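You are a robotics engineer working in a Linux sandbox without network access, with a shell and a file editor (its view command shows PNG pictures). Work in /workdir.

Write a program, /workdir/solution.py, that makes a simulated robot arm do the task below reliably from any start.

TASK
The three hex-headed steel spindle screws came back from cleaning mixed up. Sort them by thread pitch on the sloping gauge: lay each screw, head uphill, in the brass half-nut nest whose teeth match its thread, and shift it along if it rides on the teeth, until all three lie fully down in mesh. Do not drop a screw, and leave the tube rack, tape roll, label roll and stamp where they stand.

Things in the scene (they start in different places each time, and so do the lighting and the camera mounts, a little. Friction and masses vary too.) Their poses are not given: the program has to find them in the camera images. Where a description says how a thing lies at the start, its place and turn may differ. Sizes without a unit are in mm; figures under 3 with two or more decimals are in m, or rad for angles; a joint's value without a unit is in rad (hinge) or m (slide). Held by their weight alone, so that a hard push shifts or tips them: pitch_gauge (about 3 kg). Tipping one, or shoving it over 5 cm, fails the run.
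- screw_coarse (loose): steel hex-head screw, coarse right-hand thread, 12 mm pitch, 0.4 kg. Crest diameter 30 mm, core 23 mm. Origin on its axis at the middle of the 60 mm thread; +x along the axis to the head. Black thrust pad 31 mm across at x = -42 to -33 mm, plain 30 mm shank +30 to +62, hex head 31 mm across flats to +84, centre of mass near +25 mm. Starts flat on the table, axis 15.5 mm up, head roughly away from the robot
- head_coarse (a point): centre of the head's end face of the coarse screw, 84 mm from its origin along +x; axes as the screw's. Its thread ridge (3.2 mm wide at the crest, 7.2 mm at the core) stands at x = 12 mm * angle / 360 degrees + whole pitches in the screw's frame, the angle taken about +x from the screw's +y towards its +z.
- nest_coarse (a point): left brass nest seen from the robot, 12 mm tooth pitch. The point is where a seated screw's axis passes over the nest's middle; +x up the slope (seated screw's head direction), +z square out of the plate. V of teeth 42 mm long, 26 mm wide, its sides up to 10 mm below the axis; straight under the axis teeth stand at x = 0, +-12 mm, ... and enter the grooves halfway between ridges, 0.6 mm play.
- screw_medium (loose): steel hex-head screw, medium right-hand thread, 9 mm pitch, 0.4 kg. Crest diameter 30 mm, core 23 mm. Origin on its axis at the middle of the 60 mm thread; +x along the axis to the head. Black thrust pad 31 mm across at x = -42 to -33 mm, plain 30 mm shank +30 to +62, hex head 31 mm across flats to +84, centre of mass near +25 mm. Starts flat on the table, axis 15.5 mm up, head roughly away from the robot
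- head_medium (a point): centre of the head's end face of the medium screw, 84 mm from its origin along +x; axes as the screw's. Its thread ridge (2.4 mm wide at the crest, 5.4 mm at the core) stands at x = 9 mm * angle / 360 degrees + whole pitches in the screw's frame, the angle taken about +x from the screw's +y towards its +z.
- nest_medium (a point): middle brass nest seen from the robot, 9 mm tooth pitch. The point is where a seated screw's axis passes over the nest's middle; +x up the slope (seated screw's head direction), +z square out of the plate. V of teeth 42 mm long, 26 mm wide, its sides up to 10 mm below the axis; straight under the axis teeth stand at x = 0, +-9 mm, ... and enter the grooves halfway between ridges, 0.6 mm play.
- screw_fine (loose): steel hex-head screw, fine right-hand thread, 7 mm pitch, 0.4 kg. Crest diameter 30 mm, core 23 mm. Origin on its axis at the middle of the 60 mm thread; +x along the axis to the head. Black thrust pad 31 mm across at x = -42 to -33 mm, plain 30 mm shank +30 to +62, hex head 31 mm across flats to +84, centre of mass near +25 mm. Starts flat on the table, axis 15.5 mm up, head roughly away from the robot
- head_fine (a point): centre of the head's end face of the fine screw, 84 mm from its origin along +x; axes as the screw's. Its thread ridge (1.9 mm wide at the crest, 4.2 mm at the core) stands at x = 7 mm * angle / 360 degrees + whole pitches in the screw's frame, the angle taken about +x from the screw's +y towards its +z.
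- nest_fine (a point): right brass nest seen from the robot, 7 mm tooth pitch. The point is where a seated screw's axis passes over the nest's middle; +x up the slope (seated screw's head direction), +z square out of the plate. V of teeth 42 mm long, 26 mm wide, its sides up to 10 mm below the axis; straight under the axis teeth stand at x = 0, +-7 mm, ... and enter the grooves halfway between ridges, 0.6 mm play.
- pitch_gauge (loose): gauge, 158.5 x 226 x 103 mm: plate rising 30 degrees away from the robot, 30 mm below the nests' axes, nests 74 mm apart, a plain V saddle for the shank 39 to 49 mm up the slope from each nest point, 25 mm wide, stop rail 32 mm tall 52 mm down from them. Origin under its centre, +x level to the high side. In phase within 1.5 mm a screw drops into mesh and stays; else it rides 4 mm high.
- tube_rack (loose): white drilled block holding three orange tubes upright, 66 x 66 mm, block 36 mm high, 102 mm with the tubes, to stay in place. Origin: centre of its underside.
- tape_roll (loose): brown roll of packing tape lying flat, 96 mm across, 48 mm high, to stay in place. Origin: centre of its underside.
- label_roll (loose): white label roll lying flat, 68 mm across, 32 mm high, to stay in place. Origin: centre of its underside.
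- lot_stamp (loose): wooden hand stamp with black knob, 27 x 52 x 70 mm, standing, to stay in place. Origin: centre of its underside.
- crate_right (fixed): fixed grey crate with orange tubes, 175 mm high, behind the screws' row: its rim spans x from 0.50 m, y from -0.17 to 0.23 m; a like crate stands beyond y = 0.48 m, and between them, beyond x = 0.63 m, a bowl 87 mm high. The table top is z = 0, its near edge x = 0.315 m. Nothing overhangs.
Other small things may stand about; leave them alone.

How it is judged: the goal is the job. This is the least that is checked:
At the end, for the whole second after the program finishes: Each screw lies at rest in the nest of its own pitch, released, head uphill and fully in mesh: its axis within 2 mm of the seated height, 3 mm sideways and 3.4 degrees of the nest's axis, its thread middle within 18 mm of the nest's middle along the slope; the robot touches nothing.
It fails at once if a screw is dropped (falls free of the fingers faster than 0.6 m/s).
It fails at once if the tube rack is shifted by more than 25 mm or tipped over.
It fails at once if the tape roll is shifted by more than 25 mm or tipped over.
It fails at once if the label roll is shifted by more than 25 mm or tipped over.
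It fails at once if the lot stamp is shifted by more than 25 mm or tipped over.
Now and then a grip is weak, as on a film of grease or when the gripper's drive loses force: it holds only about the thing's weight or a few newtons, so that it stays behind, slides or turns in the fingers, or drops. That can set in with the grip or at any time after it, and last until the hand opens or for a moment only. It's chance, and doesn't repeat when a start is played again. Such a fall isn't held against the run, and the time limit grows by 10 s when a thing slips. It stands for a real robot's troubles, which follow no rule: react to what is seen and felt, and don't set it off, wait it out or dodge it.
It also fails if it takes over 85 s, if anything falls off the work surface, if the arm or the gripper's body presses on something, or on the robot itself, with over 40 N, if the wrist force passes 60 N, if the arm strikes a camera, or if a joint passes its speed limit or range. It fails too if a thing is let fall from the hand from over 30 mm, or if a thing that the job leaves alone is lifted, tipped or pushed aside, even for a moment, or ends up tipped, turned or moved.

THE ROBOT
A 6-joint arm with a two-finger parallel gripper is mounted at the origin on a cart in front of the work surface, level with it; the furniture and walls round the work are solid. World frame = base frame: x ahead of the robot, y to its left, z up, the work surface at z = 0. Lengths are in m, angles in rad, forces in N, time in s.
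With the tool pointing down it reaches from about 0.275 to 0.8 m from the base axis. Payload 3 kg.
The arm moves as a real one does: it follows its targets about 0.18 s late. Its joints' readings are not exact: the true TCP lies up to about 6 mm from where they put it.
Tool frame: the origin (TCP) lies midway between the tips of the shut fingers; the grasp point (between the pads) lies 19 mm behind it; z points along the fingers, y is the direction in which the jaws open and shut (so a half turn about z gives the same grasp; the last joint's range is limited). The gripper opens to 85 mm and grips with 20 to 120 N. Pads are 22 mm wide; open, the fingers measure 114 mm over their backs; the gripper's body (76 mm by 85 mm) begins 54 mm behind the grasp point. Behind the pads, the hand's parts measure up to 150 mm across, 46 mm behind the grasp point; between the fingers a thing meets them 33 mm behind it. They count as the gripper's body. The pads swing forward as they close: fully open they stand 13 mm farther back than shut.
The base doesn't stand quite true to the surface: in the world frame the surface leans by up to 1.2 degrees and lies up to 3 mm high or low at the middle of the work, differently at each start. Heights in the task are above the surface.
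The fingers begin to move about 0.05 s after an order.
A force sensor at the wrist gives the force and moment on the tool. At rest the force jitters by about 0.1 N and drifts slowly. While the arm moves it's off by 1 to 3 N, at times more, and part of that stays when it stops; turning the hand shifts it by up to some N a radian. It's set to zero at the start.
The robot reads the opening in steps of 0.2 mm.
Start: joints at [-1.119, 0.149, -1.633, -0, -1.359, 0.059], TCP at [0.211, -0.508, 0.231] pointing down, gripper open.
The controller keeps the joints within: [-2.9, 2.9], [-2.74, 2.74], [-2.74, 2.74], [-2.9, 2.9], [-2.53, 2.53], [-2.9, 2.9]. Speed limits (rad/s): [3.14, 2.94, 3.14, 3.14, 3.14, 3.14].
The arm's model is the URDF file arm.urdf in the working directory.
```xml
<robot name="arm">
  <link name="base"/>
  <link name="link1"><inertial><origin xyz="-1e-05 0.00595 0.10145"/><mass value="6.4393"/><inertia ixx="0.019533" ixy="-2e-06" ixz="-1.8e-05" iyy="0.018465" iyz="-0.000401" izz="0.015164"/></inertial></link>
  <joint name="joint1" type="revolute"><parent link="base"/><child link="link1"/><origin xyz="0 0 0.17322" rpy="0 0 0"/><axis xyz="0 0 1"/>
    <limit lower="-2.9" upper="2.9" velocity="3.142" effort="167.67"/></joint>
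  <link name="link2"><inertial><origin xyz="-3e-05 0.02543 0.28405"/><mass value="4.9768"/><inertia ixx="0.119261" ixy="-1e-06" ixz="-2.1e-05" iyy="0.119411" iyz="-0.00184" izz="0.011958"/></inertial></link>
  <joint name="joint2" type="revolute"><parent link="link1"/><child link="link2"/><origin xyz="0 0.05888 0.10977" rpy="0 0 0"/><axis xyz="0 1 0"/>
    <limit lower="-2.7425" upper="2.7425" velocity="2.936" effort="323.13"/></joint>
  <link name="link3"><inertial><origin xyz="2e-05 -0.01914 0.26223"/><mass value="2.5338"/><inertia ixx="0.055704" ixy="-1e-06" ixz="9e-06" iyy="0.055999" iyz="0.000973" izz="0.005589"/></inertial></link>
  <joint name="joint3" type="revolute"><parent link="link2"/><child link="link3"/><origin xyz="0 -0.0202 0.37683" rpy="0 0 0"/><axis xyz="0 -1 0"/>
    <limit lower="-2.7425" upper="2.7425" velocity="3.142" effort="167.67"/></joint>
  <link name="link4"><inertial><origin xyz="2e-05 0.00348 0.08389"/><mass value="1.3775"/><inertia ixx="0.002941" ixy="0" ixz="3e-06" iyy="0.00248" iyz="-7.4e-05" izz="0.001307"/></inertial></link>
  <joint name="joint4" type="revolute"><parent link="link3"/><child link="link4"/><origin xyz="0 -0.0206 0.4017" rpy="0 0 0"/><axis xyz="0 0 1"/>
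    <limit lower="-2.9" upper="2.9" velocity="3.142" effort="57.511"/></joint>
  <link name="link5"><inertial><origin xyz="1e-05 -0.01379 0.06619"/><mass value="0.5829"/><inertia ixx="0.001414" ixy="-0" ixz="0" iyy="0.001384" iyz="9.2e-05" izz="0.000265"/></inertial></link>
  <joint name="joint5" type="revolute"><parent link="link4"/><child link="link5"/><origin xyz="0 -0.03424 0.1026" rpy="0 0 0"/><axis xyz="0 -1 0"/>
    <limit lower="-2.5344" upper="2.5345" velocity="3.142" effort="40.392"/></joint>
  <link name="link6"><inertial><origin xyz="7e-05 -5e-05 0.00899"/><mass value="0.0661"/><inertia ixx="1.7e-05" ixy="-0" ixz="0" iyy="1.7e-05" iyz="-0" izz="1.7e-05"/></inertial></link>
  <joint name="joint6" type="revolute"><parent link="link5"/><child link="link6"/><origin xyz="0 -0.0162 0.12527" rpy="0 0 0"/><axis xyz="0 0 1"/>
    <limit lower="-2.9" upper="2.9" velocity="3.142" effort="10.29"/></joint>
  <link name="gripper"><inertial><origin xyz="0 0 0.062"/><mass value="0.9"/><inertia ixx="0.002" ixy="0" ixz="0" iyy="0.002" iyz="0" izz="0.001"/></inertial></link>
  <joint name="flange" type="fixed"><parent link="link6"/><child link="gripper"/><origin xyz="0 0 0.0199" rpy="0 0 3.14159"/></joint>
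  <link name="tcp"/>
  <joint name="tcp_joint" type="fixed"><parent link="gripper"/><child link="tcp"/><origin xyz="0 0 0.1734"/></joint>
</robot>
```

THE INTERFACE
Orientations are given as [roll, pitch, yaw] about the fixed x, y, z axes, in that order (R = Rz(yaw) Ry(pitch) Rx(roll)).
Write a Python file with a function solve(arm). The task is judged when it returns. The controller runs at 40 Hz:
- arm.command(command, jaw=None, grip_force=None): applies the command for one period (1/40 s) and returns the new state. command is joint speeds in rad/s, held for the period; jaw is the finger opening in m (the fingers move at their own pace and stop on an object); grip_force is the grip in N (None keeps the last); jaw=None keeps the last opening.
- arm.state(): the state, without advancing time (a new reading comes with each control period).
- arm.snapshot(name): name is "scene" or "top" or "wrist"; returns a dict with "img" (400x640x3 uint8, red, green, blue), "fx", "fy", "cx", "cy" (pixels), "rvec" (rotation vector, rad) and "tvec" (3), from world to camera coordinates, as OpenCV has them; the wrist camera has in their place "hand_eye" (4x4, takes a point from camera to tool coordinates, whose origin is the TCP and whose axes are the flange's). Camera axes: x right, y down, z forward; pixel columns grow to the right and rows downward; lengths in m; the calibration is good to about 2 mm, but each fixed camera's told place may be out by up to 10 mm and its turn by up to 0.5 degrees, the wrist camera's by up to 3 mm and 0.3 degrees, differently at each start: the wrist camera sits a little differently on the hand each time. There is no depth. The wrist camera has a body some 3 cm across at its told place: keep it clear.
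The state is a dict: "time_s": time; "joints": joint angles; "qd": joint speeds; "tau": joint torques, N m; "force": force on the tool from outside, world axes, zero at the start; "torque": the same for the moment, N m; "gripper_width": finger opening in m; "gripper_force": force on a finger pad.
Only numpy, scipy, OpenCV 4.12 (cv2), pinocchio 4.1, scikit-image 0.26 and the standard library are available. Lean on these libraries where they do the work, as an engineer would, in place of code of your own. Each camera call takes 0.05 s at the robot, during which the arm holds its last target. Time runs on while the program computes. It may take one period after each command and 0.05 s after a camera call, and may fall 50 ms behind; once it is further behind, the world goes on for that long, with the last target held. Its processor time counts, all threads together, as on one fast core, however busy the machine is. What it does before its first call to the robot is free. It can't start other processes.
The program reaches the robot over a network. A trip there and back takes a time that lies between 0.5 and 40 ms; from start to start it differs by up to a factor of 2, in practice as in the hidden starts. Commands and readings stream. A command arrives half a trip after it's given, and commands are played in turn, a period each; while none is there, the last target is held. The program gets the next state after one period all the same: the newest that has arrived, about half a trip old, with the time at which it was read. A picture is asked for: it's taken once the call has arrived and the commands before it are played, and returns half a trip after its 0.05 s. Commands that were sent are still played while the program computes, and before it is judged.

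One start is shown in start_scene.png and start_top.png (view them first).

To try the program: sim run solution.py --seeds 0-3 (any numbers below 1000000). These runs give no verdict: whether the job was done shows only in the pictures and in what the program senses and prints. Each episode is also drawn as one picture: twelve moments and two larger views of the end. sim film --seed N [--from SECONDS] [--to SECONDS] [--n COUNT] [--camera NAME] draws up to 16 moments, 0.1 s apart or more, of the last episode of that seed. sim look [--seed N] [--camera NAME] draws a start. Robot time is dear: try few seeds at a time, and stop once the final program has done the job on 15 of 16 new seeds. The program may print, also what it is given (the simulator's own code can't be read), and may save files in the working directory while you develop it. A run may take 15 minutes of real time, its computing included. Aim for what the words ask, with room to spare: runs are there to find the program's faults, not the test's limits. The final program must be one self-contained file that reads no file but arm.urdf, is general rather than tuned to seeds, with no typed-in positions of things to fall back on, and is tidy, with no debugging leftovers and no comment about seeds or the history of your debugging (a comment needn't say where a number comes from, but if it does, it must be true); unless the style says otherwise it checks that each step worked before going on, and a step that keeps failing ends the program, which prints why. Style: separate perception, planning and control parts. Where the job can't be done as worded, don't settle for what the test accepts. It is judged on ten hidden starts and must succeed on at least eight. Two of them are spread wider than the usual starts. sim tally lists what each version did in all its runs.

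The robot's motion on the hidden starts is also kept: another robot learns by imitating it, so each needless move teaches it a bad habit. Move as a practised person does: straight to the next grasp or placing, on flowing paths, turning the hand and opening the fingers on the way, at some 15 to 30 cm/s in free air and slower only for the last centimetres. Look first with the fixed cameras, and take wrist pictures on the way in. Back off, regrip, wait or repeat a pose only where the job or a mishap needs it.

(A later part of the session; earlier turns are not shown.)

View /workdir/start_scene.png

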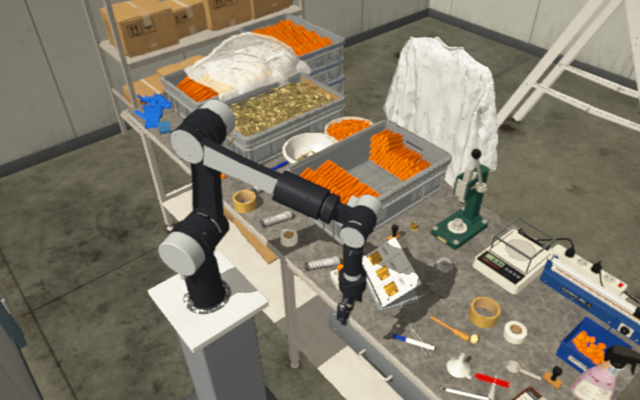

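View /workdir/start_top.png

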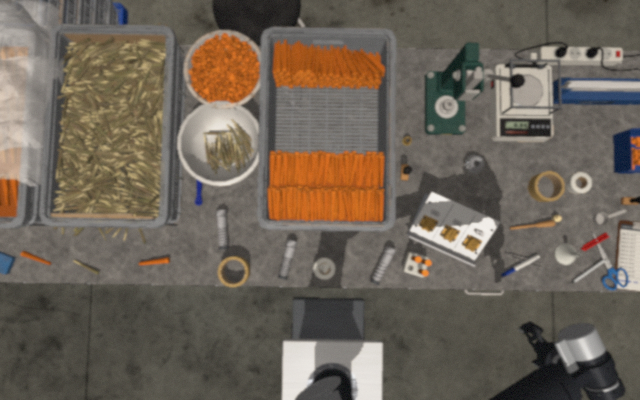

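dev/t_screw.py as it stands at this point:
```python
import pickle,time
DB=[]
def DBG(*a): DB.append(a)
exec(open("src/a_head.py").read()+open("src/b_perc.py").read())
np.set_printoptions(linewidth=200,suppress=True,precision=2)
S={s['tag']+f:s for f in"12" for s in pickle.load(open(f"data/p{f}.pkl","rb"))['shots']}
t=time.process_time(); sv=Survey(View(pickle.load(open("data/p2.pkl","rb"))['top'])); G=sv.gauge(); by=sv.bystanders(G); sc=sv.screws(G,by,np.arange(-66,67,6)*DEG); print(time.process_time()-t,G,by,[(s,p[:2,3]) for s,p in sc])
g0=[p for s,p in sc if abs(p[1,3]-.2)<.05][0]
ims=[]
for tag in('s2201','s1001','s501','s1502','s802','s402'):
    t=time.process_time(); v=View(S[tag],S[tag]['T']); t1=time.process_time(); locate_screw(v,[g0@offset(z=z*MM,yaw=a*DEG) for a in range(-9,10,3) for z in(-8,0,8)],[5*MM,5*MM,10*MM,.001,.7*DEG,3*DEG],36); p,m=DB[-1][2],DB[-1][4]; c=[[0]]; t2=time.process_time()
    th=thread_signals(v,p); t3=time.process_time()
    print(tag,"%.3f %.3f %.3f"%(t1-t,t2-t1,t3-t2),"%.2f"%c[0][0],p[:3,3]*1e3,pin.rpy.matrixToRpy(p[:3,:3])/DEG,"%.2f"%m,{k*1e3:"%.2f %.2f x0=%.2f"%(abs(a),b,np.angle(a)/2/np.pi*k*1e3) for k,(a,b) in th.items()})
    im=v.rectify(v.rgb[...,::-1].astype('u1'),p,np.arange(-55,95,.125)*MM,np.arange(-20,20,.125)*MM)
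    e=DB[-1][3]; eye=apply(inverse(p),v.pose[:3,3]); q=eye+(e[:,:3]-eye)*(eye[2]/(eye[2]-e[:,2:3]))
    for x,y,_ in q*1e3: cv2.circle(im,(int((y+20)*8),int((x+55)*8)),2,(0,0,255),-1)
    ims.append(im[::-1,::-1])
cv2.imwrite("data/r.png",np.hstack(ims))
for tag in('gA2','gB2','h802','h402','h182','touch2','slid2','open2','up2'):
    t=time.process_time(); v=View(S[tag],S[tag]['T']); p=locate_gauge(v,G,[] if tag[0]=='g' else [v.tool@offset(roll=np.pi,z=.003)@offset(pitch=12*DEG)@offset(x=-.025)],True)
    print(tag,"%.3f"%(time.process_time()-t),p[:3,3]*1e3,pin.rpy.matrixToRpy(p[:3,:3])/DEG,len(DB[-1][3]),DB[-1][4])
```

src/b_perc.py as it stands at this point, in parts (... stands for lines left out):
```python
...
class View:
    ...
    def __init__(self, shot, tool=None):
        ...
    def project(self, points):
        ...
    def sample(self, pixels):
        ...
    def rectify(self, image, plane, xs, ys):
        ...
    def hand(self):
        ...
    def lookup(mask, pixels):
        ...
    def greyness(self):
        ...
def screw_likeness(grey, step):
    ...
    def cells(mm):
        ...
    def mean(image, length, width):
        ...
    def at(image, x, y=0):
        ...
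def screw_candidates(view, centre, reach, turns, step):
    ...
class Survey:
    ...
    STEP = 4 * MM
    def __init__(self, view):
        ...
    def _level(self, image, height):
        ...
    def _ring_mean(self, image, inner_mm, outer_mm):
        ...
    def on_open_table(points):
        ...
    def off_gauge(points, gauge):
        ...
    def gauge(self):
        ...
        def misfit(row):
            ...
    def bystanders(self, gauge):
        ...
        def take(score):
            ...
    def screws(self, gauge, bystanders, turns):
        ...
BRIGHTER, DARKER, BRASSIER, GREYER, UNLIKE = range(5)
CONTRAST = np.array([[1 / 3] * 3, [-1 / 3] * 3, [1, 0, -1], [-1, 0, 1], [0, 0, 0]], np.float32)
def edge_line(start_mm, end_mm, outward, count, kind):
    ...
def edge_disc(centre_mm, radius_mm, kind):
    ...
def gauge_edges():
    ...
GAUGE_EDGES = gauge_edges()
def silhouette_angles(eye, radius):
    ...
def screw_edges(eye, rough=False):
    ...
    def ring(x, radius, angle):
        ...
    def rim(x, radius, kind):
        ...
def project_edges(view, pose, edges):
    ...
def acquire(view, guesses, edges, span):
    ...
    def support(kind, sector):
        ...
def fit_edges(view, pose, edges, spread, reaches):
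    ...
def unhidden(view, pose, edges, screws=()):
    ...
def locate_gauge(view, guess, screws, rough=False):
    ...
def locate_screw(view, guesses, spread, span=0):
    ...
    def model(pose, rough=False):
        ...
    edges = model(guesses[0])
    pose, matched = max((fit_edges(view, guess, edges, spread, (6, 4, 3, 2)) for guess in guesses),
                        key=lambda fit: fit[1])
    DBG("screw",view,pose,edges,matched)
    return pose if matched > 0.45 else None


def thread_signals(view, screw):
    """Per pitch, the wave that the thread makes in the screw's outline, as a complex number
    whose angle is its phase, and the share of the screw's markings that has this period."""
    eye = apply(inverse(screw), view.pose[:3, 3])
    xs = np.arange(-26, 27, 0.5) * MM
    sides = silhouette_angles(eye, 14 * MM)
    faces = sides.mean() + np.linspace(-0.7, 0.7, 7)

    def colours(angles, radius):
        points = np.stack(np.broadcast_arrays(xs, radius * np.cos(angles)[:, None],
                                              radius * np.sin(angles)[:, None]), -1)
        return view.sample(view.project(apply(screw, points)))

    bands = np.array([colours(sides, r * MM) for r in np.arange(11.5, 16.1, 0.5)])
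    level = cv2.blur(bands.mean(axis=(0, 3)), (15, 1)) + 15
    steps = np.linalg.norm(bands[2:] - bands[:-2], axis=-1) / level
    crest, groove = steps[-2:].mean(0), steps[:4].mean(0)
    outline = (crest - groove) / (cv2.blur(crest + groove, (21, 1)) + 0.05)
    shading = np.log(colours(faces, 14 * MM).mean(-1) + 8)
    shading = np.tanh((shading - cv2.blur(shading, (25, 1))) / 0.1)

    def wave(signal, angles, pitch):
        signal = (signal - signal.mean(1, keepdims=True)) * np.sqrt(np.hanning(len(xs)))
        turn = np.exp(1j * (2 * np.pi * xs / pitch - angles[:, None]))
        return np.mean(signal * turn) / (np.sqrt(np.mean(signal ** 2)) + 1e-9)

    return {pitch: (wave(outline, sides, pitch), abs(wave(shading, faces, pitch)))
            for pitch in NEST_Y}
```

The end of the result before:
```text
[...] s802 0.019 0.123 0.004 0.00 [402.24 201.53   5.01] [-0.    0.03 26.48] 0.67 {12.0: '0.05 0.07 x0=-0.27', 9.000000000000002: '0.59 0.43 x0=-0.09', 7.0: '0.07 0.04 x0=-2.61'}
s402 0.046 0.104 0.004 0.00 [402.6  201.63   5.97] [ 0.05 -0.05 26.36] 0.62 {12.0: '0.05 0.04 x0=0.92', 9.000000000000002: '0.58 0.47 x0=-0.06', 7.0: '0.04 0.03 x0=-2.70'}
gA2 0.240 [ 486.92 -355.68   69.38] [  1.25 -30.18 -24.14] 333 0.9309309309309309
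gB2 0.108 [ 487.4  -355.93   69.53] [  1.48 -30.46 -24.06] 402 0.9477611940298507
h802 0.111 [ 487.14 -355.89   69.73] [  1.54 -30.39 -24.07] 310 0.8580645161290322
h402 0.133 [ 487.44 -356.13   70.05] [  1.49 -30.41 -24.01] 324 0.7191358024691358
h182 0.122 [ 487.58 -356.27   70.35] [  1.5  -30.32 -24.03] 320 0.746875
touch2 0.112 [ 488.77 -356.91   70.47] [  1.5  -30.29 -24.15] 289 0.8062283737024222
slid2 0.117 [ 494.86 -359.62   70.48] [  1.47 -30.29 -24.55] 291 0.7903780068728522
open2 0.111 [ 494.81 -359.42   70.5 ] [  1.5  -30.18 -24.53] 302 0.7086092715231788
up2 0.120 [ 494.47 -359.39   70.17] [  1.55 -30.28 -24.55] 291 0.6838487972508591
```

```bash
cd /workdir; python - <<'E'
s=open("src/b_perc.py").read()
s=s[:s.index("def thread_signals")]+'''def thread_waves(view, screw):
    """Per pitch, the wave of that period in the outline of the screw's thread: a complex number
    whose size is its share of the outline's variation and whose angle is the thread's phase."""
    eye = apply(inverse(screw), view.pose[:3, 3])
    xs, radii = np.arange(-26, 27, 0.5) * MM, np.arange(11.5, 16.1, 0.5) * MM
    angles = silhouette_angles(eye, 14 * MM)[:, None]
    radial = radii[:, None, None]
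    points = np.stack(np.broadcast_arrays(xs, radial * np.cos(angles), radial * np.sin(angles)), -1)
    pixels = view.project(apply(screw, points))
    colours = view.sample(pixels.reshape(-1, len(xs), 2)).reshape(*pixels.shape[:3], 3)
    brightness = cv2.blur(colours.mean(axis=(0, 3)), (15, 1)) + 15
    steps = np.linalg.norm(colours[2:] - colours[:-2], axis=-1) / brightness
    at_crest, in_groove = steps[-2:].mean(0), steps[:4].mean(0)
    outline = (at_crest - in_groove) / (cv2.blur(at_crest + in_groove, (21, 1)) + 0.05)
    window = np.sqrt(np.hanning(len(xs))) * ~View.lookup(view.hand, pixels[0])
    outline = (outline - cv2.blur(outline, (25, 1))) * window
    size = np.sqrt(np.mean(outline ** 2)) + 1e-9
    return {pitch: np.mean(outline * np.exp(1j * (2 * np.pi * xs / pitch - angles))) / size
            for pitch in NEST_Y}


'''
open("src/b_perc.py","w").write(s)
E
cat > src/c_plan.py <<'E'
# ======================================================================================
# Planning
# ======================================================================================

FREE_SPEED = 0.28            # m/s
ACCELERATION = 0.8           # m/s^2, along the path and across it
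JOINT_SPEED = 1.7            # rad/s
JOINT_RANGE = np.array([2.9, 2.74, 2.74, 2.9, 2.53, 2.9]) - 0.03
TURN_LENGTH = 0.15           # m of path that a turn of the hand by 1 rad counts as
SCREW_WIDTH = 30 * MM
HAND_DOWN = offset(roll=np.pi)


class Kinematics:
    def __init__(self):
        self.model = pin.buildModelFromUrdf("arm.urdf")
        self.data = self.model.createData()
        self.tcp = self.model.getFrameId("tcp")

    def forward(self, joints):
        pin.framesForwardKinematics(self.model, self.data, joints)
        return self.data.oMf[self.tcp].homogeneous

    def inverse(self, pose, joints):
        """The joint angles for a tool pose that lie nearest to the given ones."""
        for _ in range(60):
            now = self.forward(joints)
            error = np.concatenate([pose[:3, 3] - now[:3, 3],
                                    pin.log3(pose[:3, :3] @ now[:3, :3].T)])
            if error @ error < 1e-9:
                return joints
            jacobian = pin.computeFrameJacobian(self.model, self.data, joints, self.tcp,
                                                pin.LOCAL_WORLD_ALIGNED)
            step = np.linalg.solve(jacobian.T @ jacobian + 1e-6 * np.eye(6), jacobian.T @ error)
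            joints = joints + step * min(1, 0.3 / np.abs(step).max())
        raise Failure(f"the arm cannot reach {np.round(pose[:3, 3], 3)}")

    def comfortable(self, pose):
        """Whether the arm reaches the pose well within its range and with a bent wrist."""
        azimuth = np.arctan2(pose[1, 3], pose[0, 3])
        guess = np.array([azimuth, 0, -2, 0, -1, wrap(azimuth - heading(pose), 2 * np.pi)])
        try:
            joints = self.inverse(pose, guess)
        except Failure:
            return False
        return joints[4] < -0.17 and np.all(np.abs(joints) < JOINT_RANGE - 0.1)


@dataclass
class Waypoint:
    pose: np.ndarray
    speed: float = FREE_SPEED    # on the way to it
    rounding: float = 0.08       # how far before and after it the path may leave the corner


def smooth_path(start, waypoints, spacing):
    """Tool poses along straight legs with rounded corners, and the speed allowed at each."""
    def coordinates(pose):
        angles = pin.rpy.matrixToRpy((pose @ HAND_DOWN)[:3, :3])
        azimuth = np.arctan2(pose[1, 3], pose[0, 3])
        angles[2] = azimuth + wrap(angles[2] - azimuth, 2 * np.pi)
        return np.r_[pose[:3, 3], angles * TURN_LENGTH]

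    corners = np.array([coordinates(start)] + [coordinates(w.pose) for w in waypoints])
    legs = np.diff(corners, axis=0)
    lengths = np.linalg.norm(legs, axis=1) + 1e-9
    points, speeds, t = [corners[:1]], [[waypoints[0].speed]], np.linspace(0, 1, 13)[:, None]
    for i, (here, following) in enumerate(zip(waypoints, waypoints[1:])):
        corner = corners[i + 1]
        cut_in = min(here.rounding, lengths[i] * (0.5 if i else 0.999))
        cut_out = min(here.rounding, lengths[i + 1] * 0.5)
        points.append(corner - (1 - t) ** 2 * legs[i] * cut_in / lengths[i]
                      + t ** 2 * legs[i + 1] * cut_out / lengths[i + 1])
        speeds.append(np.linspace(here.speed, following.speed, len(t)))
    points, speeds = np.vstack(points + [corners[-1:]]), np.hstack(speeds + [waypoints[-1].speed])
    covered = np.r_[0, np.cumsum(np.linalg.norm(np.diff(points, axis=0), axis=1) + 1e-9)]
    stations = np.linspace(0, covered[-1], max(12, int(covered[-1] / spacing)))
    points = np.column_stack([np.interp(stations, covered, column) for column in points.T])
    poses = np.tile(np.eye(4), (len(stations), 1, 1))
    poses[:, :3, :3] = Rotation.from_euler("xyz", points[:, 3:] / TURN_LENGTH).as_matrix()
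    poses[:, :3, 3] = points[:, :3]
    return stations, poses @ HAND_DOWN, np.interp(stations, covered, speeds)


class Trajectory:
    """Joint targets in time along a smooth path, from a given speed down to a halt."""

    def __init__(self, kinematics, joints, speed, waypoints):
        start = kinematics.forward(joints)
        span = np.linalg.norm(waypoints[-1].pose[:3, 3] - start[:3, 3])
        stations, poses, limit = smooth_path(start, waypoints, np.clip(span / 30, 1 * MM, 10 * MM))
        path = [joints]
        for pose in poses[1:]:
            path.append(kinematics.inverse(pose, 2 * path[-1] - path[max(len(path) - 2, 0)]))
        if np.any(np.abs(path) > JOINT_RANGE):
            raise Failure("the way leads out of a joint's range")
        self.length, self.joints = stations[-1], CubicSpline(stations, path)
        step = stations[1]
        bend = np.linalg.norm(np.gradient(np.gradient(poses[:, :3, 3], step, axis=0), step, axis=0),
                              axis=1)
        speeds = np.min([limit, np.sqrt(1.5 * ACCELERATION / (bend + 1e-6)),
                         JOINT_SPEED / (np.abs(self.joints(stations, 1)).max(1) + 1e-6)], axis=0)
        gain = 2 * ACCELERATION * stations
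        squares = np.maximum(speeds ** 2, speed ** 2 - gain)
        squares[0], squares[-1] = speed ** 2, 0
        squares = np.minimum.accumulate(squares - gain) + gain
        squares = np.minimum.accumulate((squares + gain)[::-1])[::-1] - gain
        speeds = np.sqrt(np.maximum(squares, 0))
        times = np.r_[0, np.cumsum(2 * step / (speeds[1:] + speeds[:-1]))]
        self.duration, self.progress = times[-1], CubicHermiteSpline(times, stations, speeds)


@functools.cache
def hand_points(opening):
    """Points on the outside of hand and wrist, in the tool frame, for a finger opening."""
    gap = opening / MM / 2
    swing = 57 - np.sqrt(57 ** 2 - (gap - 5) ** 2)
    finger = [(11, gap + 7.5, swing), (11, gap + 14.5, swing + 22), (14, gap + 16, swing + 38),
              (14, gap + 32.5, swing + 50), (14, (gap + 101.5) / 2, 80), (14, 69, 105)]
    points = [(side_x * x, side_y * y, -back) for x, y, back in finger
              for side_x in (-1, 1) for side_y in (-1, 1)]
    angles = np.arange(12) * np.pi / 6
    points += [(40 * np.cos(a), 45 * np.sin(a), -back) for a in angles
               for back in (73, 100, 130, 160, 195)]
    return np.array(points) * MM


def box_distance(points, low, high):
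    outside = np.maximum(low - points, points - high)
    return np.linalg.norm(np.maximum(outside, 0), axis=-1) + np.minimum(outside.max(-1), 0)


@dataclass(eq=False)
class Screw:
    pose: np.ndarray
    on_gauge: bool = False
    pitch: float = None
    ridge: float = 0.0       # x at which the ridge crosses the screw's +y side


@dataclass
class Grasp:
    along: float             # where on the screw's axis
    lean: float              # of the hand towards the screw's tip
    roll: float              # of the hand about the screw's axis
    depth: float             # of the finger tips beyond the axis
    opening: float

    def tool(self, resting):
        """The tool's pose on a screw whose frame has its z square to what it lies on."""
        return (resting @ offset(x=self.along, roll=self.roll) @ offset(pitch=-self.lean)
                @ HAND_DOWN @ offset(z=self.depth))

    def way_in(self, resting, distance):
        """The tool's pose on the line of approach. That line slants in over the screw's tip,
        which gives the camera a square view of the thread."""
        slant = max(self.lean, 20 * DEG)
        back = resting @ offset(roll=self.roll) @ offset(pitch=-slant)
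        return moved(self.tool(resting), back[:3, 2] * distance)


def grasp_choices():
    """(cost, grasp), from the most natural one to the most awkward."""
    choices = []
    for along, lean, roll, opening in itertools.product(
            (32, 26, 18, 8, -4, -16), (2, 8, 13, 18, 24, 32), range(-24, 25, 6), (46, 40)):
        lowest_corner = ((opening / 2 + 7.5) * np.sin(abs(roll) * DEG) + 11 * np.sin(lean * DEG))
        depth = min(9, (15 - lowest_corner) / np.cos(lean * DEG) / np.cos(roll * DEG))
        if depth >= 4:
            cost = (((along - 27) / 14) ** 2 + ((lean - 8) / 7) ** 2 + (roll / 9) ** 2
                    + (46 - opening) / 4 + ((9 - depth) / 3) ** 2)
            choices.append((cost, Grasp(along * MM, lean * DEG, roll * DEG, depth * MM,
                                        opening * MM)))
    return sorted(choices, key=lambda choice: choice[0])


class Workspace:
    """Where everything is believed to be, and the grasps and routes that keep clear of it."""

    GRASPS = grasp_choices()
    ROOM = 18 * MM           # kept round the hand where there is that much
    LEAST_ROOM = 3 * MM

    def __init__(self, kinematics, camera, gauge, bystanders, screws):
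        self.kinematics, self.camera = kinematics, camera
        self.gauge, self.bystanders, self.screws = gauge, bystanders, screws
        self.table = 0.0
        self.gauge_measured = False

    def nest(self, pitch):
        return self.gauge @ offset(y=NEST_Y[pitch])

    def register(self, screw, pose):
        """Take over a screw's measured pose. What the top camera got wrong about this screw, it
        got wrong about everything else that only it has seen."""
        shift = pose[:3, 3] - screw.pose[:3, 3]
        for other in self.screws:
            if other.pitch is None:
                other.pose = moved(other.pose, shift)
        self.bystanders[:, :2] += shift[:2]
        self.table += shift[2]
        if not self.gauge_measured:
            self.gauge = moved(self.gauge, shift)
        screw.pose = pose

    def resting(self, screw):
        """The screw's frame, rolled so that its z stands square to what it lies on."""
        up = screw.pose[:3, :3].T @ (self.gauge[:3, 2] if screw.on_gauge else (0, 0, 1))
        return screw.pose @ offset(roll=np.arctan2(-up[1], up[2]))

    def clearance(self, tools, opening, target, held=None):
        """Per tool pose, the least distance of the hand, the camera and a held screw from
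        everything but the table and the screw that is being handled."""
        body = np.vstack([hand_points(opening), self.camera])
        radii = np.r_[np.zeros(len(body) - 1), 22 * MM]
        if held is not None:
            axis = apply(held, np.outer(np.linspace(-34, 76, 6) * MM, (1, 0, 0)))
            body, radii = np.vstack([body, axis]), np.r_[radii, np.full(len(axis), 19 * MM)]
        points = body @ tools[:, :3, :3].transpose(0, 2, 1) + tools[:, None, :3, 3]
        distances = [box_distance(points, (x0, y0, -1), (x1, y1, self.table + top))
                     for x0, x1, y0, y1, top in FIXTURES]
        for x, y, radius, top in self.bystanders:
            beside = np.hypot(points[..., 0] - x, points[..., 1] - y) - radius
            above = points[..., 2] - self.table - top
            distances.append(np.where((beside > 0) & (above > 0), np.hypot(beside, above),
                                      np.maximum(beside, above)))
        local = apply(inverse(self.gauge), points) / MM
        distances.append(box_distance(local, (-62, -113, -110), (98, 113, -30)) * MM)
        distances.append(box_distance(local, (-58, -113, -30), (-52, 113, 2)) * MM)
        for screw in self.screws:
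            if screw is not target:
                local = apply(inverse(screw.pose), points)
                local[..., 0] -= np.clip(local[..., 0], -32 * MM, 74 * MM)
                distances.append(np.linalg.norm(local, axis=-1) - 18 * MM)
        return (np.min(distances, axis=0) - radii).min(axis=1)

    def grasp(self, screw):
        """The most natural grasp that leaves room round the hand."""
        resting, best, least = self.resting(screw), None, np.inf
        for first in range(0, len(self.GRASPS), 12):
            batch = self.GRASPS[first:first + 12]
            if batch[0][0] > least:
                break
            for opening in {grasp.opening for _, grasp in batch}:
                group = [choice for choice in batch if choice[1].opening == opening]
                tools = np.array([grasp.tool(resting) for _, grasp in group])
                for (cost, grasp), tool, room in zip(group, tools,
                                                     self.clearance(tools, opening, screw)):
                    cost += (max(self.ROOM - room, 0) / (3 * MM)) ** 2
                    if cost < least and room > self.LEAST_ROOM and self.kinematics.comfortable(tool):
                        best, least = grasp, cost
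                        DBG("grasp",grasp,room)
        if best is None:
            raise Failure("there is no room for the hand round a screw")
        return best

    def seated(self, screw, held, roll, near=2 * MM):
        """The pose in which a held screw lies in mesh in its nest with the hand rolled by `roll`.
        Teeth stand under the axis at whole pitches; a groove lies over them when the ridge
        passes the top of the screw there."""
        up = held[:3, :3].T @ (0, 0, -1)
        turn = roll + np.arctan2(up[1], up[2])
        ridge_on_top = screw.ridge + screw.pitch * (np.pi / 2 - turn) / (2 * np.pi)
        along = near - wrap(near + ridge_on_top, screw.pitch)
        return self.nest(screw.pitch) @ offset(x=along, roll=turn)

    def seating_roll(self, screw, held):
        """The least roll of the hand that leaves room at the nest and keeps the wrist bent."""
        best, least = None, np.inf
        for roll in np.array([0, -4, 4, -8, 8, -12, 12, -17, 17]) * DEG:
            cost = (roll / (6 * DEG)) ** 2
            if cost > least:
                break
            tool = self.seated(screw, held, roll) @ inverse(held)
            room = self.clearance(tool[None], 42 * MM, screw)[0]
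            cost += (max(0.8 * self.ROOM - room, 0) / (3 * MM)) ** 2
            if cost < least and room > self.LEAST_ROOM and self.kinematics.comfortable(tool):
                best, least = roll, cost
                DBG("roll",roll,room)
        return best

    def route(self, start, departure, arrival, opening, target, held=None):
        """The shortest way from the departure's waypoints to the arrival's that keeps clear. It
        passes in front of the crate and rises only as far as it has to."""
        first, last = (departure[-1].pose if departure else start), arrival[0].pose
        a, b = first[:3, 3], last[:3, 3]
        crate_x, _, crate_right, crate_left, _ = FIXTURES[0]
        turn = pin.log3(first[:3, :3].T @ last[:3, :3])
        options = []
        for front, height in itertools.product(crate_x - np.array([0.075, 0.1, 0.13]),
                                               self.table + np.arange(0.09, 0.25, 0.025)):
            shares = (np.array([crate_right - 0.02, crate_left + 0.05]) - a[1]) / (b[1] - a[1] + 1e-9)
            shares = np.unique(np.clip(shares, 0.2, 0.8))
            vias = a + shares[:, None] * (b - a)
            before_crate = (vias[:, 1] > crate_right - 0.06) & (vias[:, 1] < crate_left + 0.09)
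            vias[before_crate, 0] = np.minimum(vias[before_crate, 0], front)
            vias[:, 2] = np.maximum(vias[:, 2], height)
            length = np.linalg.norm(np.diff(np.vstack([a, vias, b]), axis=0), axis=1).sum()
            options.append((length + 0.5 * height - 0.2 * front, shares, vias))
        best, most, tried = None, -np.inf, set()
        for _, shares, vias in sorted(options, key=lambda option: option[0]):
            if vias.tobytes() in tried:
                continue
            tried.add(vias.tobytes())
            waypoints = departure + [
                Waypoint(frame(first[:3, :3] @ pin.exp3(turn * share), via), rounding=0.15)
                for share, via in zip(shares, vias)] + arrival
            stations, poses, _ = smooth_path(start, waypoints, 25 * MM)
            from_ends = np.minimum(stations, stations[-1] - stations)
            wanted = np.interp(from_ends, (0, 0.05, 0.15), (-0.02, 0.005, 0.028))
            spare = np.min(self.clearance(poses, opening, target, held) - wanted)
            if spare > most:
                best, most = waypoints, spare
            if spare > 0:
                break
        DBG("route",len(tried),most)
        return best


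E
cat > src/d_ctrl.py <<'E'
# ======================================================================================
# Control
# ======================================================================================

PERIOD = 1 / 40
EXPOSURE_LEAD = 0.05         # s from taking a picture to the reading that comes with it
GRIP_FORCE = 70              # N
BUMP_FORCE = 16              # N


class Bump(Failure):
    """The hand met something."""


class Slip(Failure):
    """The screw is no longer in the fingers."""


class Robot:
    """Streams joint targets, and watches the wrist force and the grip while it does."""

    def __init__(self, arm, kinematics):
        self.arm, self.kinematics = arm, kinematics
        self.history = deque([arm.state()], maxlen=8)
        self.target = np.array(self.state["joints"], float)
        self.velocity = np.zeros(6)
        self.opening, self.holding = None, False
        self.trajectory, self.clock = None, 0.0

    @property
    def state(self):
        return self.history[-1]

    @property
    def tool(self):
        return self.kinematics.forward(np.array(self.state["joints"], float))

    @property
    def aim(self):
        return self.kinematics.forward(self.target)

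    def force(self, readings=2):
        return np.mean([state["force"] for state in list(self.history)[-readings:]], axis=0)

    def _record(self, state):
        if state["time_s"] > self.state["time_s"]:
            self.history.append(state)

    def tick(self, joints=None):
        """One control period towards the given joint angles, or at rest."""
        wanted = np.zeros(6) if joints is None else (joints - self.target) / PERIOD
        self.velocity = wanted / max(1, np.abs(wanted).max() / (1.3 * JOINT_SPEED))
        self.target = self.target + self.velocity * PERIOD
        self._record(self.arm.command(self.velocity, self.opening, GRIP_FORCE))
        if self.holding and self.state["gripper_width"] < SCREW_WIDTH - 9 * MM:
            self.holding = False
            raise Slip("the screw slipped out of the fingers")

    def step_to(self, pose):
        self.tick(self.kinematics.inverse(pose, self.target))

    def plan(self, waypoints):
        """Start on a new path, running on smoothly from the present motion."""
        aim = self.aim
        ahead = self.kinematics.forward(self.target + self.velocity * 0.1)
        speed = np.linalg.norm(ahead[:3, 3] - aim[:3, 3]) / 0.1
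        if 0.02 < speed < 5 * np.linalg.norm(waypoints[0].pose[:3, 3] - aim[:3, 3]):
            waypoints = [Waypoint(ahead, max(speed, waypoints[0].speed), 0.05)] + waypoints
        self.trajectory = Trajectory(self.kinematics, self.target, speed, waypoints)
        self.clock = 0.0

    def run(self, leave=0.0, bump=BUMP_FORCE):
        """Follow the path until only `leave` metres of it are left."""
        path, usual = self.trajectory, self.force()
        while self.clock < path.duration and path.length - path.progress(self.clock) >= leave:
            self.clock = min(self.clock + PERIOD, path.duration)
            self.tick(path.joints(path.progress(self.clock)))
            self._watch_force(usual, bump)

    def arrive(self, within=1.5 * MM, bump=BUMP_FORCE):
        """Let the arm catch up with its target."""
        usual = self.force()
        for _ in range(16):
            if np.linalg.norm(self.tool[:3, 3] - self.aim[:3, 3]) < within:
                break
            self.tick()
            self._watch_force(usual, bump)
        self.velocity = np.zeros(6)

    def _watch_force(self, usual, limit):
        if np.linalg.norm(self.force() - usual) > limit:
            touched = np.array(self.history[-3]["joints"], float)
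            for left in range(3, 0, -1):
                self.tick(self.target + (touched - self.target) / left)
            self.velocity = np.zeros(6)
            raise Bump("the hand met something on its way")

    def move(self, waypoints):
        self.plan(waypoints)
        self.run()
        self.arrive()

    def brake(self):
        velocity = self.velocity
        for share in np.linspace(0.85, 0, 7):
            self.tick(self.target + velocity * share * PERIOD)

    def picture(self):
        """A wrist picture, with the pose that the moving hand had when it was taken."""
        shot = self.arm.snapshot("wrist")
        self._record(self.arm.state())
        joints = CubicHermiteSpline(*([state[key] for state in self.history]
                                      for key in ("time_s", "joints", "qd")))
        return View(shot, self.kinematics.forward(joints(self.state["time_s"] - EXPOSURE_LEAD)))

    def grip(self):
        self.opening = 0.0
        for _ in range(30):
            self.tick()
            closing = self.history[-2]["gripper_width"] - self.state["gripper_width"]
            if self.state["gripper_force"] > 10 and closing < 0.3 * MM:
                break
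        if not SCREW_WIDTH - 6 * MM < self.state["gripper_width"] < SCREW_WIDTH + 5 * MM:
            raise Slip("the fingers did not close on the screw")
        self.holding = True

    def release(self, opening):
        self.holding, self.opening = False, opening
        for _ in range(20):
            self.tick()
            if self.state["gripper_width"] > opening - 5 * MM:
                return
        raise Failure("the fingers do not open")

    def lower(self, seat, normal, slide=0.0):
        """Lower the tool along -normal towards the pose `seat`, and a little beyond if need be,
        until the load is carried. Returns how far above that pose it came to rest."""
        def height(pose):
            return normal @ (pose[:3, 3] - seat[:3, 3])

        aim, unloaded = height(self.aim), self.force(4) @ normal
        while aim > -7 * MM:
            load = self.force(1) @ normal - unloaded
            if load > 3.5:
                break
            aim -= np.interp(aim, (1 * MM, 6 * MM), (0.008, 0.022)) * PERIOD
            self.step_to(moved(seat, normal * aim))
        aim = height(self.tool) - 0.8 * MM
        for _ in range(5):
            self.step_to(moved(seat, normal * aim))
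        DBG("lower",load,self.force(1) @ normal - unloaded)
        return height(self.tool)


# ======================================================================================
# The job
# ======================================================================================

ATTEMPTS = 4
RELEASE_OPENING = 46 * MM
HELD_SPREAD = [3 * MM, 3 * MM, 1.0 * MM, 0.01 * DEG, 0.7 * DEG, 1.5 * DEG]


class Job:
    def __init__(self, arm):
        kinematics = Kinematics()
        survey = Survey(View(arm.snapshot("top")))
        gauge = survey.gauge()
        bystanders = survey.bystanders(gauge)
        found = survey.screws(gauge, bystanders, np.arange(-63, 64, 7) * DEG)[:3]
        DBG("survey",found,gauge,bystanders)
        if len(found) < 3:
            raise Failure("the top camera does not show three screws")
        screws = [Screw(pose) for _, pose in sorted(found, key=lambda one: one[1][1, 3])]
        camera = np.asarray(arm.snapshot("wrist")["hand_eye"])[:3, 3]
        self.robot = Robot(arm, kinematics)
        self.space = Workspace(kinematics, camera, gauge, bystanders, screws)
        self.departure = []

    def run(self):
        for screw in self.space.screws:
            held = self.pick(screw)
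            self.place(screw, held)
            self.check(screw)
        self.robot.run()
        self.robot.arrive()

    def pick(self, screw):
        robot, space = self.robot, self.space

        def way_in(*distances):
            resting = space.resting(screw)
            return [Waypoint(grasp.way_in(resting, distance), speed, rounding)
                    for distance, speed, rounding in distances]

        grasp = space.grasp(screw)
        robot.opening = grasp.opening
        robot.plan(space.route(robot.aim, self.departure, way_in((0.125, FREE_SPEED, 0.05), (0, 0.15, 0)),
                               grasp.opening, screw))
        robot.run(leave=0.09)
        view = robot.picture()
        guesses = [screw.pose @ offset(z=z * MM, yaw=yaw * DEG)
                   for yaw in range(-9, 10, 3) for z in (-6, 6)]
        pose = locate_screw(view, guesses, [5 * MM, 5 * MM, 10 * MM, 0.01 * DEG, 0.6 * DEG, 3 * DEG], 40)
        if pose is None:
            raise Failure("the wrist camera does not find the screw")
        space.register(screw, pose)
        far = thread_waves(view, pose)
        DBG("waves",far)

        grasp = space.grasp(screw)
        robot.opening = grasp.opening
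        robot.plan(way_in((0.04, 0.15, 0.02), (0, 0.1, 0)))
        robot.run(leave=0.035)
        view = robot.picture()
        pose = locate_screw(view, [screw.pose], [3 * MM, 3 * MM, 2 * MM, 0.01 * DEG, 0.3 * DEG, 1 * DEG])
        if pose is None:
            raise Failure("the wrist camera does not find the screw")
        space.register(screw, pose)
        near = thread_waves(view, pose)
        DBG("waves",near)
        screw.pitch = max(NEST_Y, key=lambda pitch: abs(far[pitch] + near[pitch]))
        screw.ridge = screw.pitch * np.angle(far[screw.pitch] + near[screw.pitch]) / (2 * np.pi)

        robot.plan(way_in((0.016, 0.1, 0.008), (0, 0.05, 0)))
        robot.run(bump=9)
        robot.arrive(bump=9)
        held = inverse(robot.tool) @ screw.pose
        robot.grip()
        DBG("grip",robot.state,held)
        return held

    def place(self, screw, held):
        robot, space = self.robot, self.space
        others = [other.pose for other in space.screws if other.on_gauge and other is not screw]

        def above(height):
            return moved(space.seated(screw, held, roll) @ inverse(held), space.gauge[:3, 2] * height)

        def look(rough):
            view = robot.picture()
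            pose = locate_screw(view, [view.tool @ held], HELD_SPREAD)
            if pose is None:
                raise Failure("the screw has moved in the fingers")
            DBG("waves",thread_waves(view,pose))
            space.gauge = locate_gauge(view, space.gauge, others + [pose], rough)
            space.gauge_measured = True
            DBG("held",inverse(view.tool) @ pose)
            return inverse(view.tool) @ pose

        roll = space.seating_roll(screw, held)
        lift = [Waypoint(moved(robot.aim, (0, 0, 0.075)), 0.2, 0.05)]
        robot.plan(space.route(robot.aim, lift, [Waypoint(above(0.075), FREE_SPEED, 0.04), Waypoint(above(0.008), 0.11)],
                               SCREW_WIDTH, screw, held))
        robot.run(leave=0.04)
        held = look(True)
        robot.plan([Waypoint(above(0.022), 0.1, 0.012), Waypoint(above(0.008), 0.04)])
        robot.run(leave=0.004)
        held = look(False)
        robot.plan([Waypoint(above(0.007), 0.025)])
        robot.run()
        height = robot.lower(above(0), space.gauge[:3, 2])
        DBG("seat",height,inverse(space.nest(screw.pitch)) @ robot.tool @ held,inverse(space.nest(screw.pitch)) @space.seated(screw, held, roll))
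        DBG("extra",robot.picture(),held,screw)
        screw.pose, screw.on_gauge = space.seated(screw, held, roll), True
        robot.release(RELEASE_OPENING)

    def check(self, screw):
        robot, space = self.robot, self.space
        others = [other.pose for other in space.screws if other.on_gauge and other is not screw]
        out = (space.gauge @ offset(pitch=-15 * DEG))[:3, 2]
        self.departure = [Waypoint(moved(robot.aim, out * 0.115), 0.18, 0.04)]
        robot.plan(self.departure)
        robot.run(leave=0.04)
        view = robot.picture()
        space.gauge = locate_gauge(view, space.gauge, others + [screw.pose])
        pose = locate_screw(view, [screw.pose], [4 * MM, 2 * MM, 5 * MM, 0.01 * DEG, 3 * DEG, 2 * DEG])
        DBG("check",inverse(space.nest(screw.pitch)) @ pose,screw,thread_waves(view,pose))


def solve(arm):
    try:
        Job(arm).run()
    except Failure as failure:
        print(f"Stopped: {failure}.")
E
cat > dev/wrap.py <<'E'


# ---------------- development wrapper ----------------
import pickle, time, traceback
_LOG=dict(states=[],shots=[],events=[]); _ARM=[None]
def _p(T): return "[%6.1f %6.1f %6.1f | %5.1f %5.1f %5.1f]"%(*(T[:3,3]*1e3),*(pin.rpy.matrixToRpy(T[:3,:3])/DEG))
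def _w(w): return " ".join("%d:%.2f@%.2f"%(round(k*1e3),abs(a),np.angle(a)/2/np.pi*k*1e3) for k,a in w.items())
def DBG(k,*a):
    t=_LOG['states'][-1]['time_s'] if _LOG['states'] else 0
    if k in("gauge","screw"): _LOG['events'].append((k,t,len(_LOG['shots'])-1,a[0].tool,a[1],a[2],a[3])); m="%s n=%d m=%.2f"%(_p(a[1]),len(a[2]),a[3])
    elif k=="extra": _LOG['events'].append((k,t,len(_LOG['shots'])-1,a[0].tool,a[1])); return
    elif k=="grasp": g=a[0]; m="x=%.0f lean=%.0f roll=%.0f d=%.1f w=%.0f room=%.1f"%(g.along/MM,g.lean/DEG,g.roll/DEG,g.depth/MM,g.opening/MM,a[1]/MM)
    elif k=="roll": m="%.0f room=%.1f"%(a[0]/DEG,a[1]/MM)
    elif k=="waves": m=_w(a[0])
    elif k=="held": m=_p(a[0])
    elif k=="grip": m="w=%.1f f=%.0f F=%s %s"%(a[0]['gripper_width']/MM,a[0]['gripper_force'],a[0]['force'].round(1),_p(a[1]))
    elif k=="seat": m="h=%.1f at %s wanted %s"%(a[0]/MM,_p(a[1]),_p(a[2]))
    elif k=="check": m="%s p=%.0f ridge=%.2f %s"%(_p(a[0]),a[1].pitch/MM,a[1].ridge/MM,_w(a[2])); _LOG['events'].append((k,t,a[0],a[1].pitch,a[1].ridge,a[2]))
    elif k=="survey": m=" ".join("%.2f%s"%(s,_p(p)) for s,p in a[0])+" G"+_p(a[1])
    else: m=" ".join("%.3f"%x if isinstance(x,float) else str(x) for x in a)
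    _LOG.setdefault('text',[]).append("%6.2f %-6s %s"%(t,k,m))
class _Rec:
    def __init__(s,a): s.a=a
    def state(s): return s.a.state()
    def command(s,c,jaw=None,grip_force=None):
        st=s.a.command(c,jaw,grip_force); _LOG['states'].append(dict(st,cmd=np.array(c),jaw=jaw)); return st
    def snapshot(s,n):
        r=s.a.snapshot(n); _LOG['shots'].append(dict(r,name=n,t=s.a.state()['time_s'])); return r
_solve=solve
def solve(arm):
    try: _solve(_Rec(arm))
    except BaseException: traceback.print_exc(file=__import__('sys').stdout); raise
    finally:
        pickle.dump(_LOG,open("data/last_%d.pkl"%(time.time()*1e3),"wb"))
E
cat > dev/go.sh <<'E'
#!/bin/bash
# usage: go.sh seed...   (runs the instrumented build, keeps the log as data/run_SEED.pkl)
cd /workdir; cat src/a_head.py src/b_perc.py src/c_plan.py src/d_ctrl.py $EXTRA dev/wrap.py > dev/build.py
for s in "$@"; do rm -f data/last_*.pkl; sim run dev/build.py --seeds $s | grep -v "^1 run"; mv data/last_*.pkl data/run_$s.pkl
python -c "
import pickle,re;print('\n'.join(l for l in pickle.load(open('data/run_$s.pkl','rb')).get('text',[]) if re.search('''${SHOW:-.}''',l)))"; done
E
chmod +x dev/go.sh; time dev/go.sh 3
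```

```text
seed 3: ran (6.83 s, 0.1 s of it while the program computed)
  peaks (forces smoothed over 0.04 s; joint_speed as a share of its limit): {'wrist_N': 11.15, 'joint_speed': 0.53}
  printed:
    Stopped: the screw has moved in the fingers.
seed 3 drawn, picture: /workdir/pics/film_8_3.png
  0.00 survey 0.83[ 393.2  451.4   15.5 |   0.0  -0.0  42.0] 0.82[ 407.2 -158.5   15.5 |   0.0   0.0 -42.0] 0.81[ 404.7  196.0   15.5 |   0.0  -0.0  28.0] G[ 491.2 -369.5   70.0 |   0.0 -30.0 -23.3]
  0.00 grasp  x=18 lean=8 roll=0 d=9.0 w=46 room=4.9
  0.00 grasp  x=18 lean=13 roll=0 d=9.0 w=46 room=8.1
  0.00 grasp  x=32 lean=2 roll=-6 d=9.0 w=46 room=8.4
  0.00 grasp  x=8 lean=8 roll=0 d=9.0 w=46 room=10.3
  0.00 grasp  x=8 lean=13 roll=0 d=9.0 w=46 room=14.5
  0.00 grasp  x=18 lean=18 roll=-6 d=8.9 w=46 room=16.0
  0.00 route  1 0.018
  2.12 screw  [ 401.5 -147.9    3.3 |   0.0   0.2 -38.1] n=85 m=0.85
  2.12 waves  12:0.34@0.01 9:0.02@-0.46 7:0.11@1.58
  2.12 grasp  x=26 lean=8 roll=0 d=9.0 w=46 room=3.3
  2.12 grasp  x=32 lean=8 roll=0 d=9.0 w=46 room=3.4
  2.12 grasp  x=18 lean=8 roll=0 d=9.0 w=46 room=4.6
  2.12 grasp  x=32 lean=2 roll=0 d=9.0 w=46 room=4.9
  2.12 grasp  x=18 lean=13 roll=0 d=9.0 w=46 room=6.8
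  2.12 grasp  x=18 lean=13 roll=-6 d=9.0 w=46 room=11.2
  2.12 grasp  x=8 lean=13 roll=0 d=9.0 w=46 room=11.9
  2.12 grasp  x=26 lean=18 roll=-6 d=8.9 w=46 room=13.5
  2.12 grasp  x=8 lean=13 roll=-6 d=9.0 w=46 room=18.5
  2.61 screw  [ 401.2 -148.1    3.2 |   0.0   0.2 -37.6] n=89 m=0.84
  2.61 waves  12:0.32@-0.79 9:0.14@-2.79 7:0.13@0.36
  3.62 grip   w=26.7 f=69 F=[-1.3  0.   2. ] [  -7.5    0.1   -9.7 | -174.0 -13.0   0.0]
  3.62 roll   4 room=20.0
  3.62 route  9 0.004
  5.47 screw  [ 481.8 -268.6  114.6 |   9.5 -28.5 -23.1] n=81 m=0.40

real	1m21.225s
user	0m0.693s
sys	0m0.098s
```

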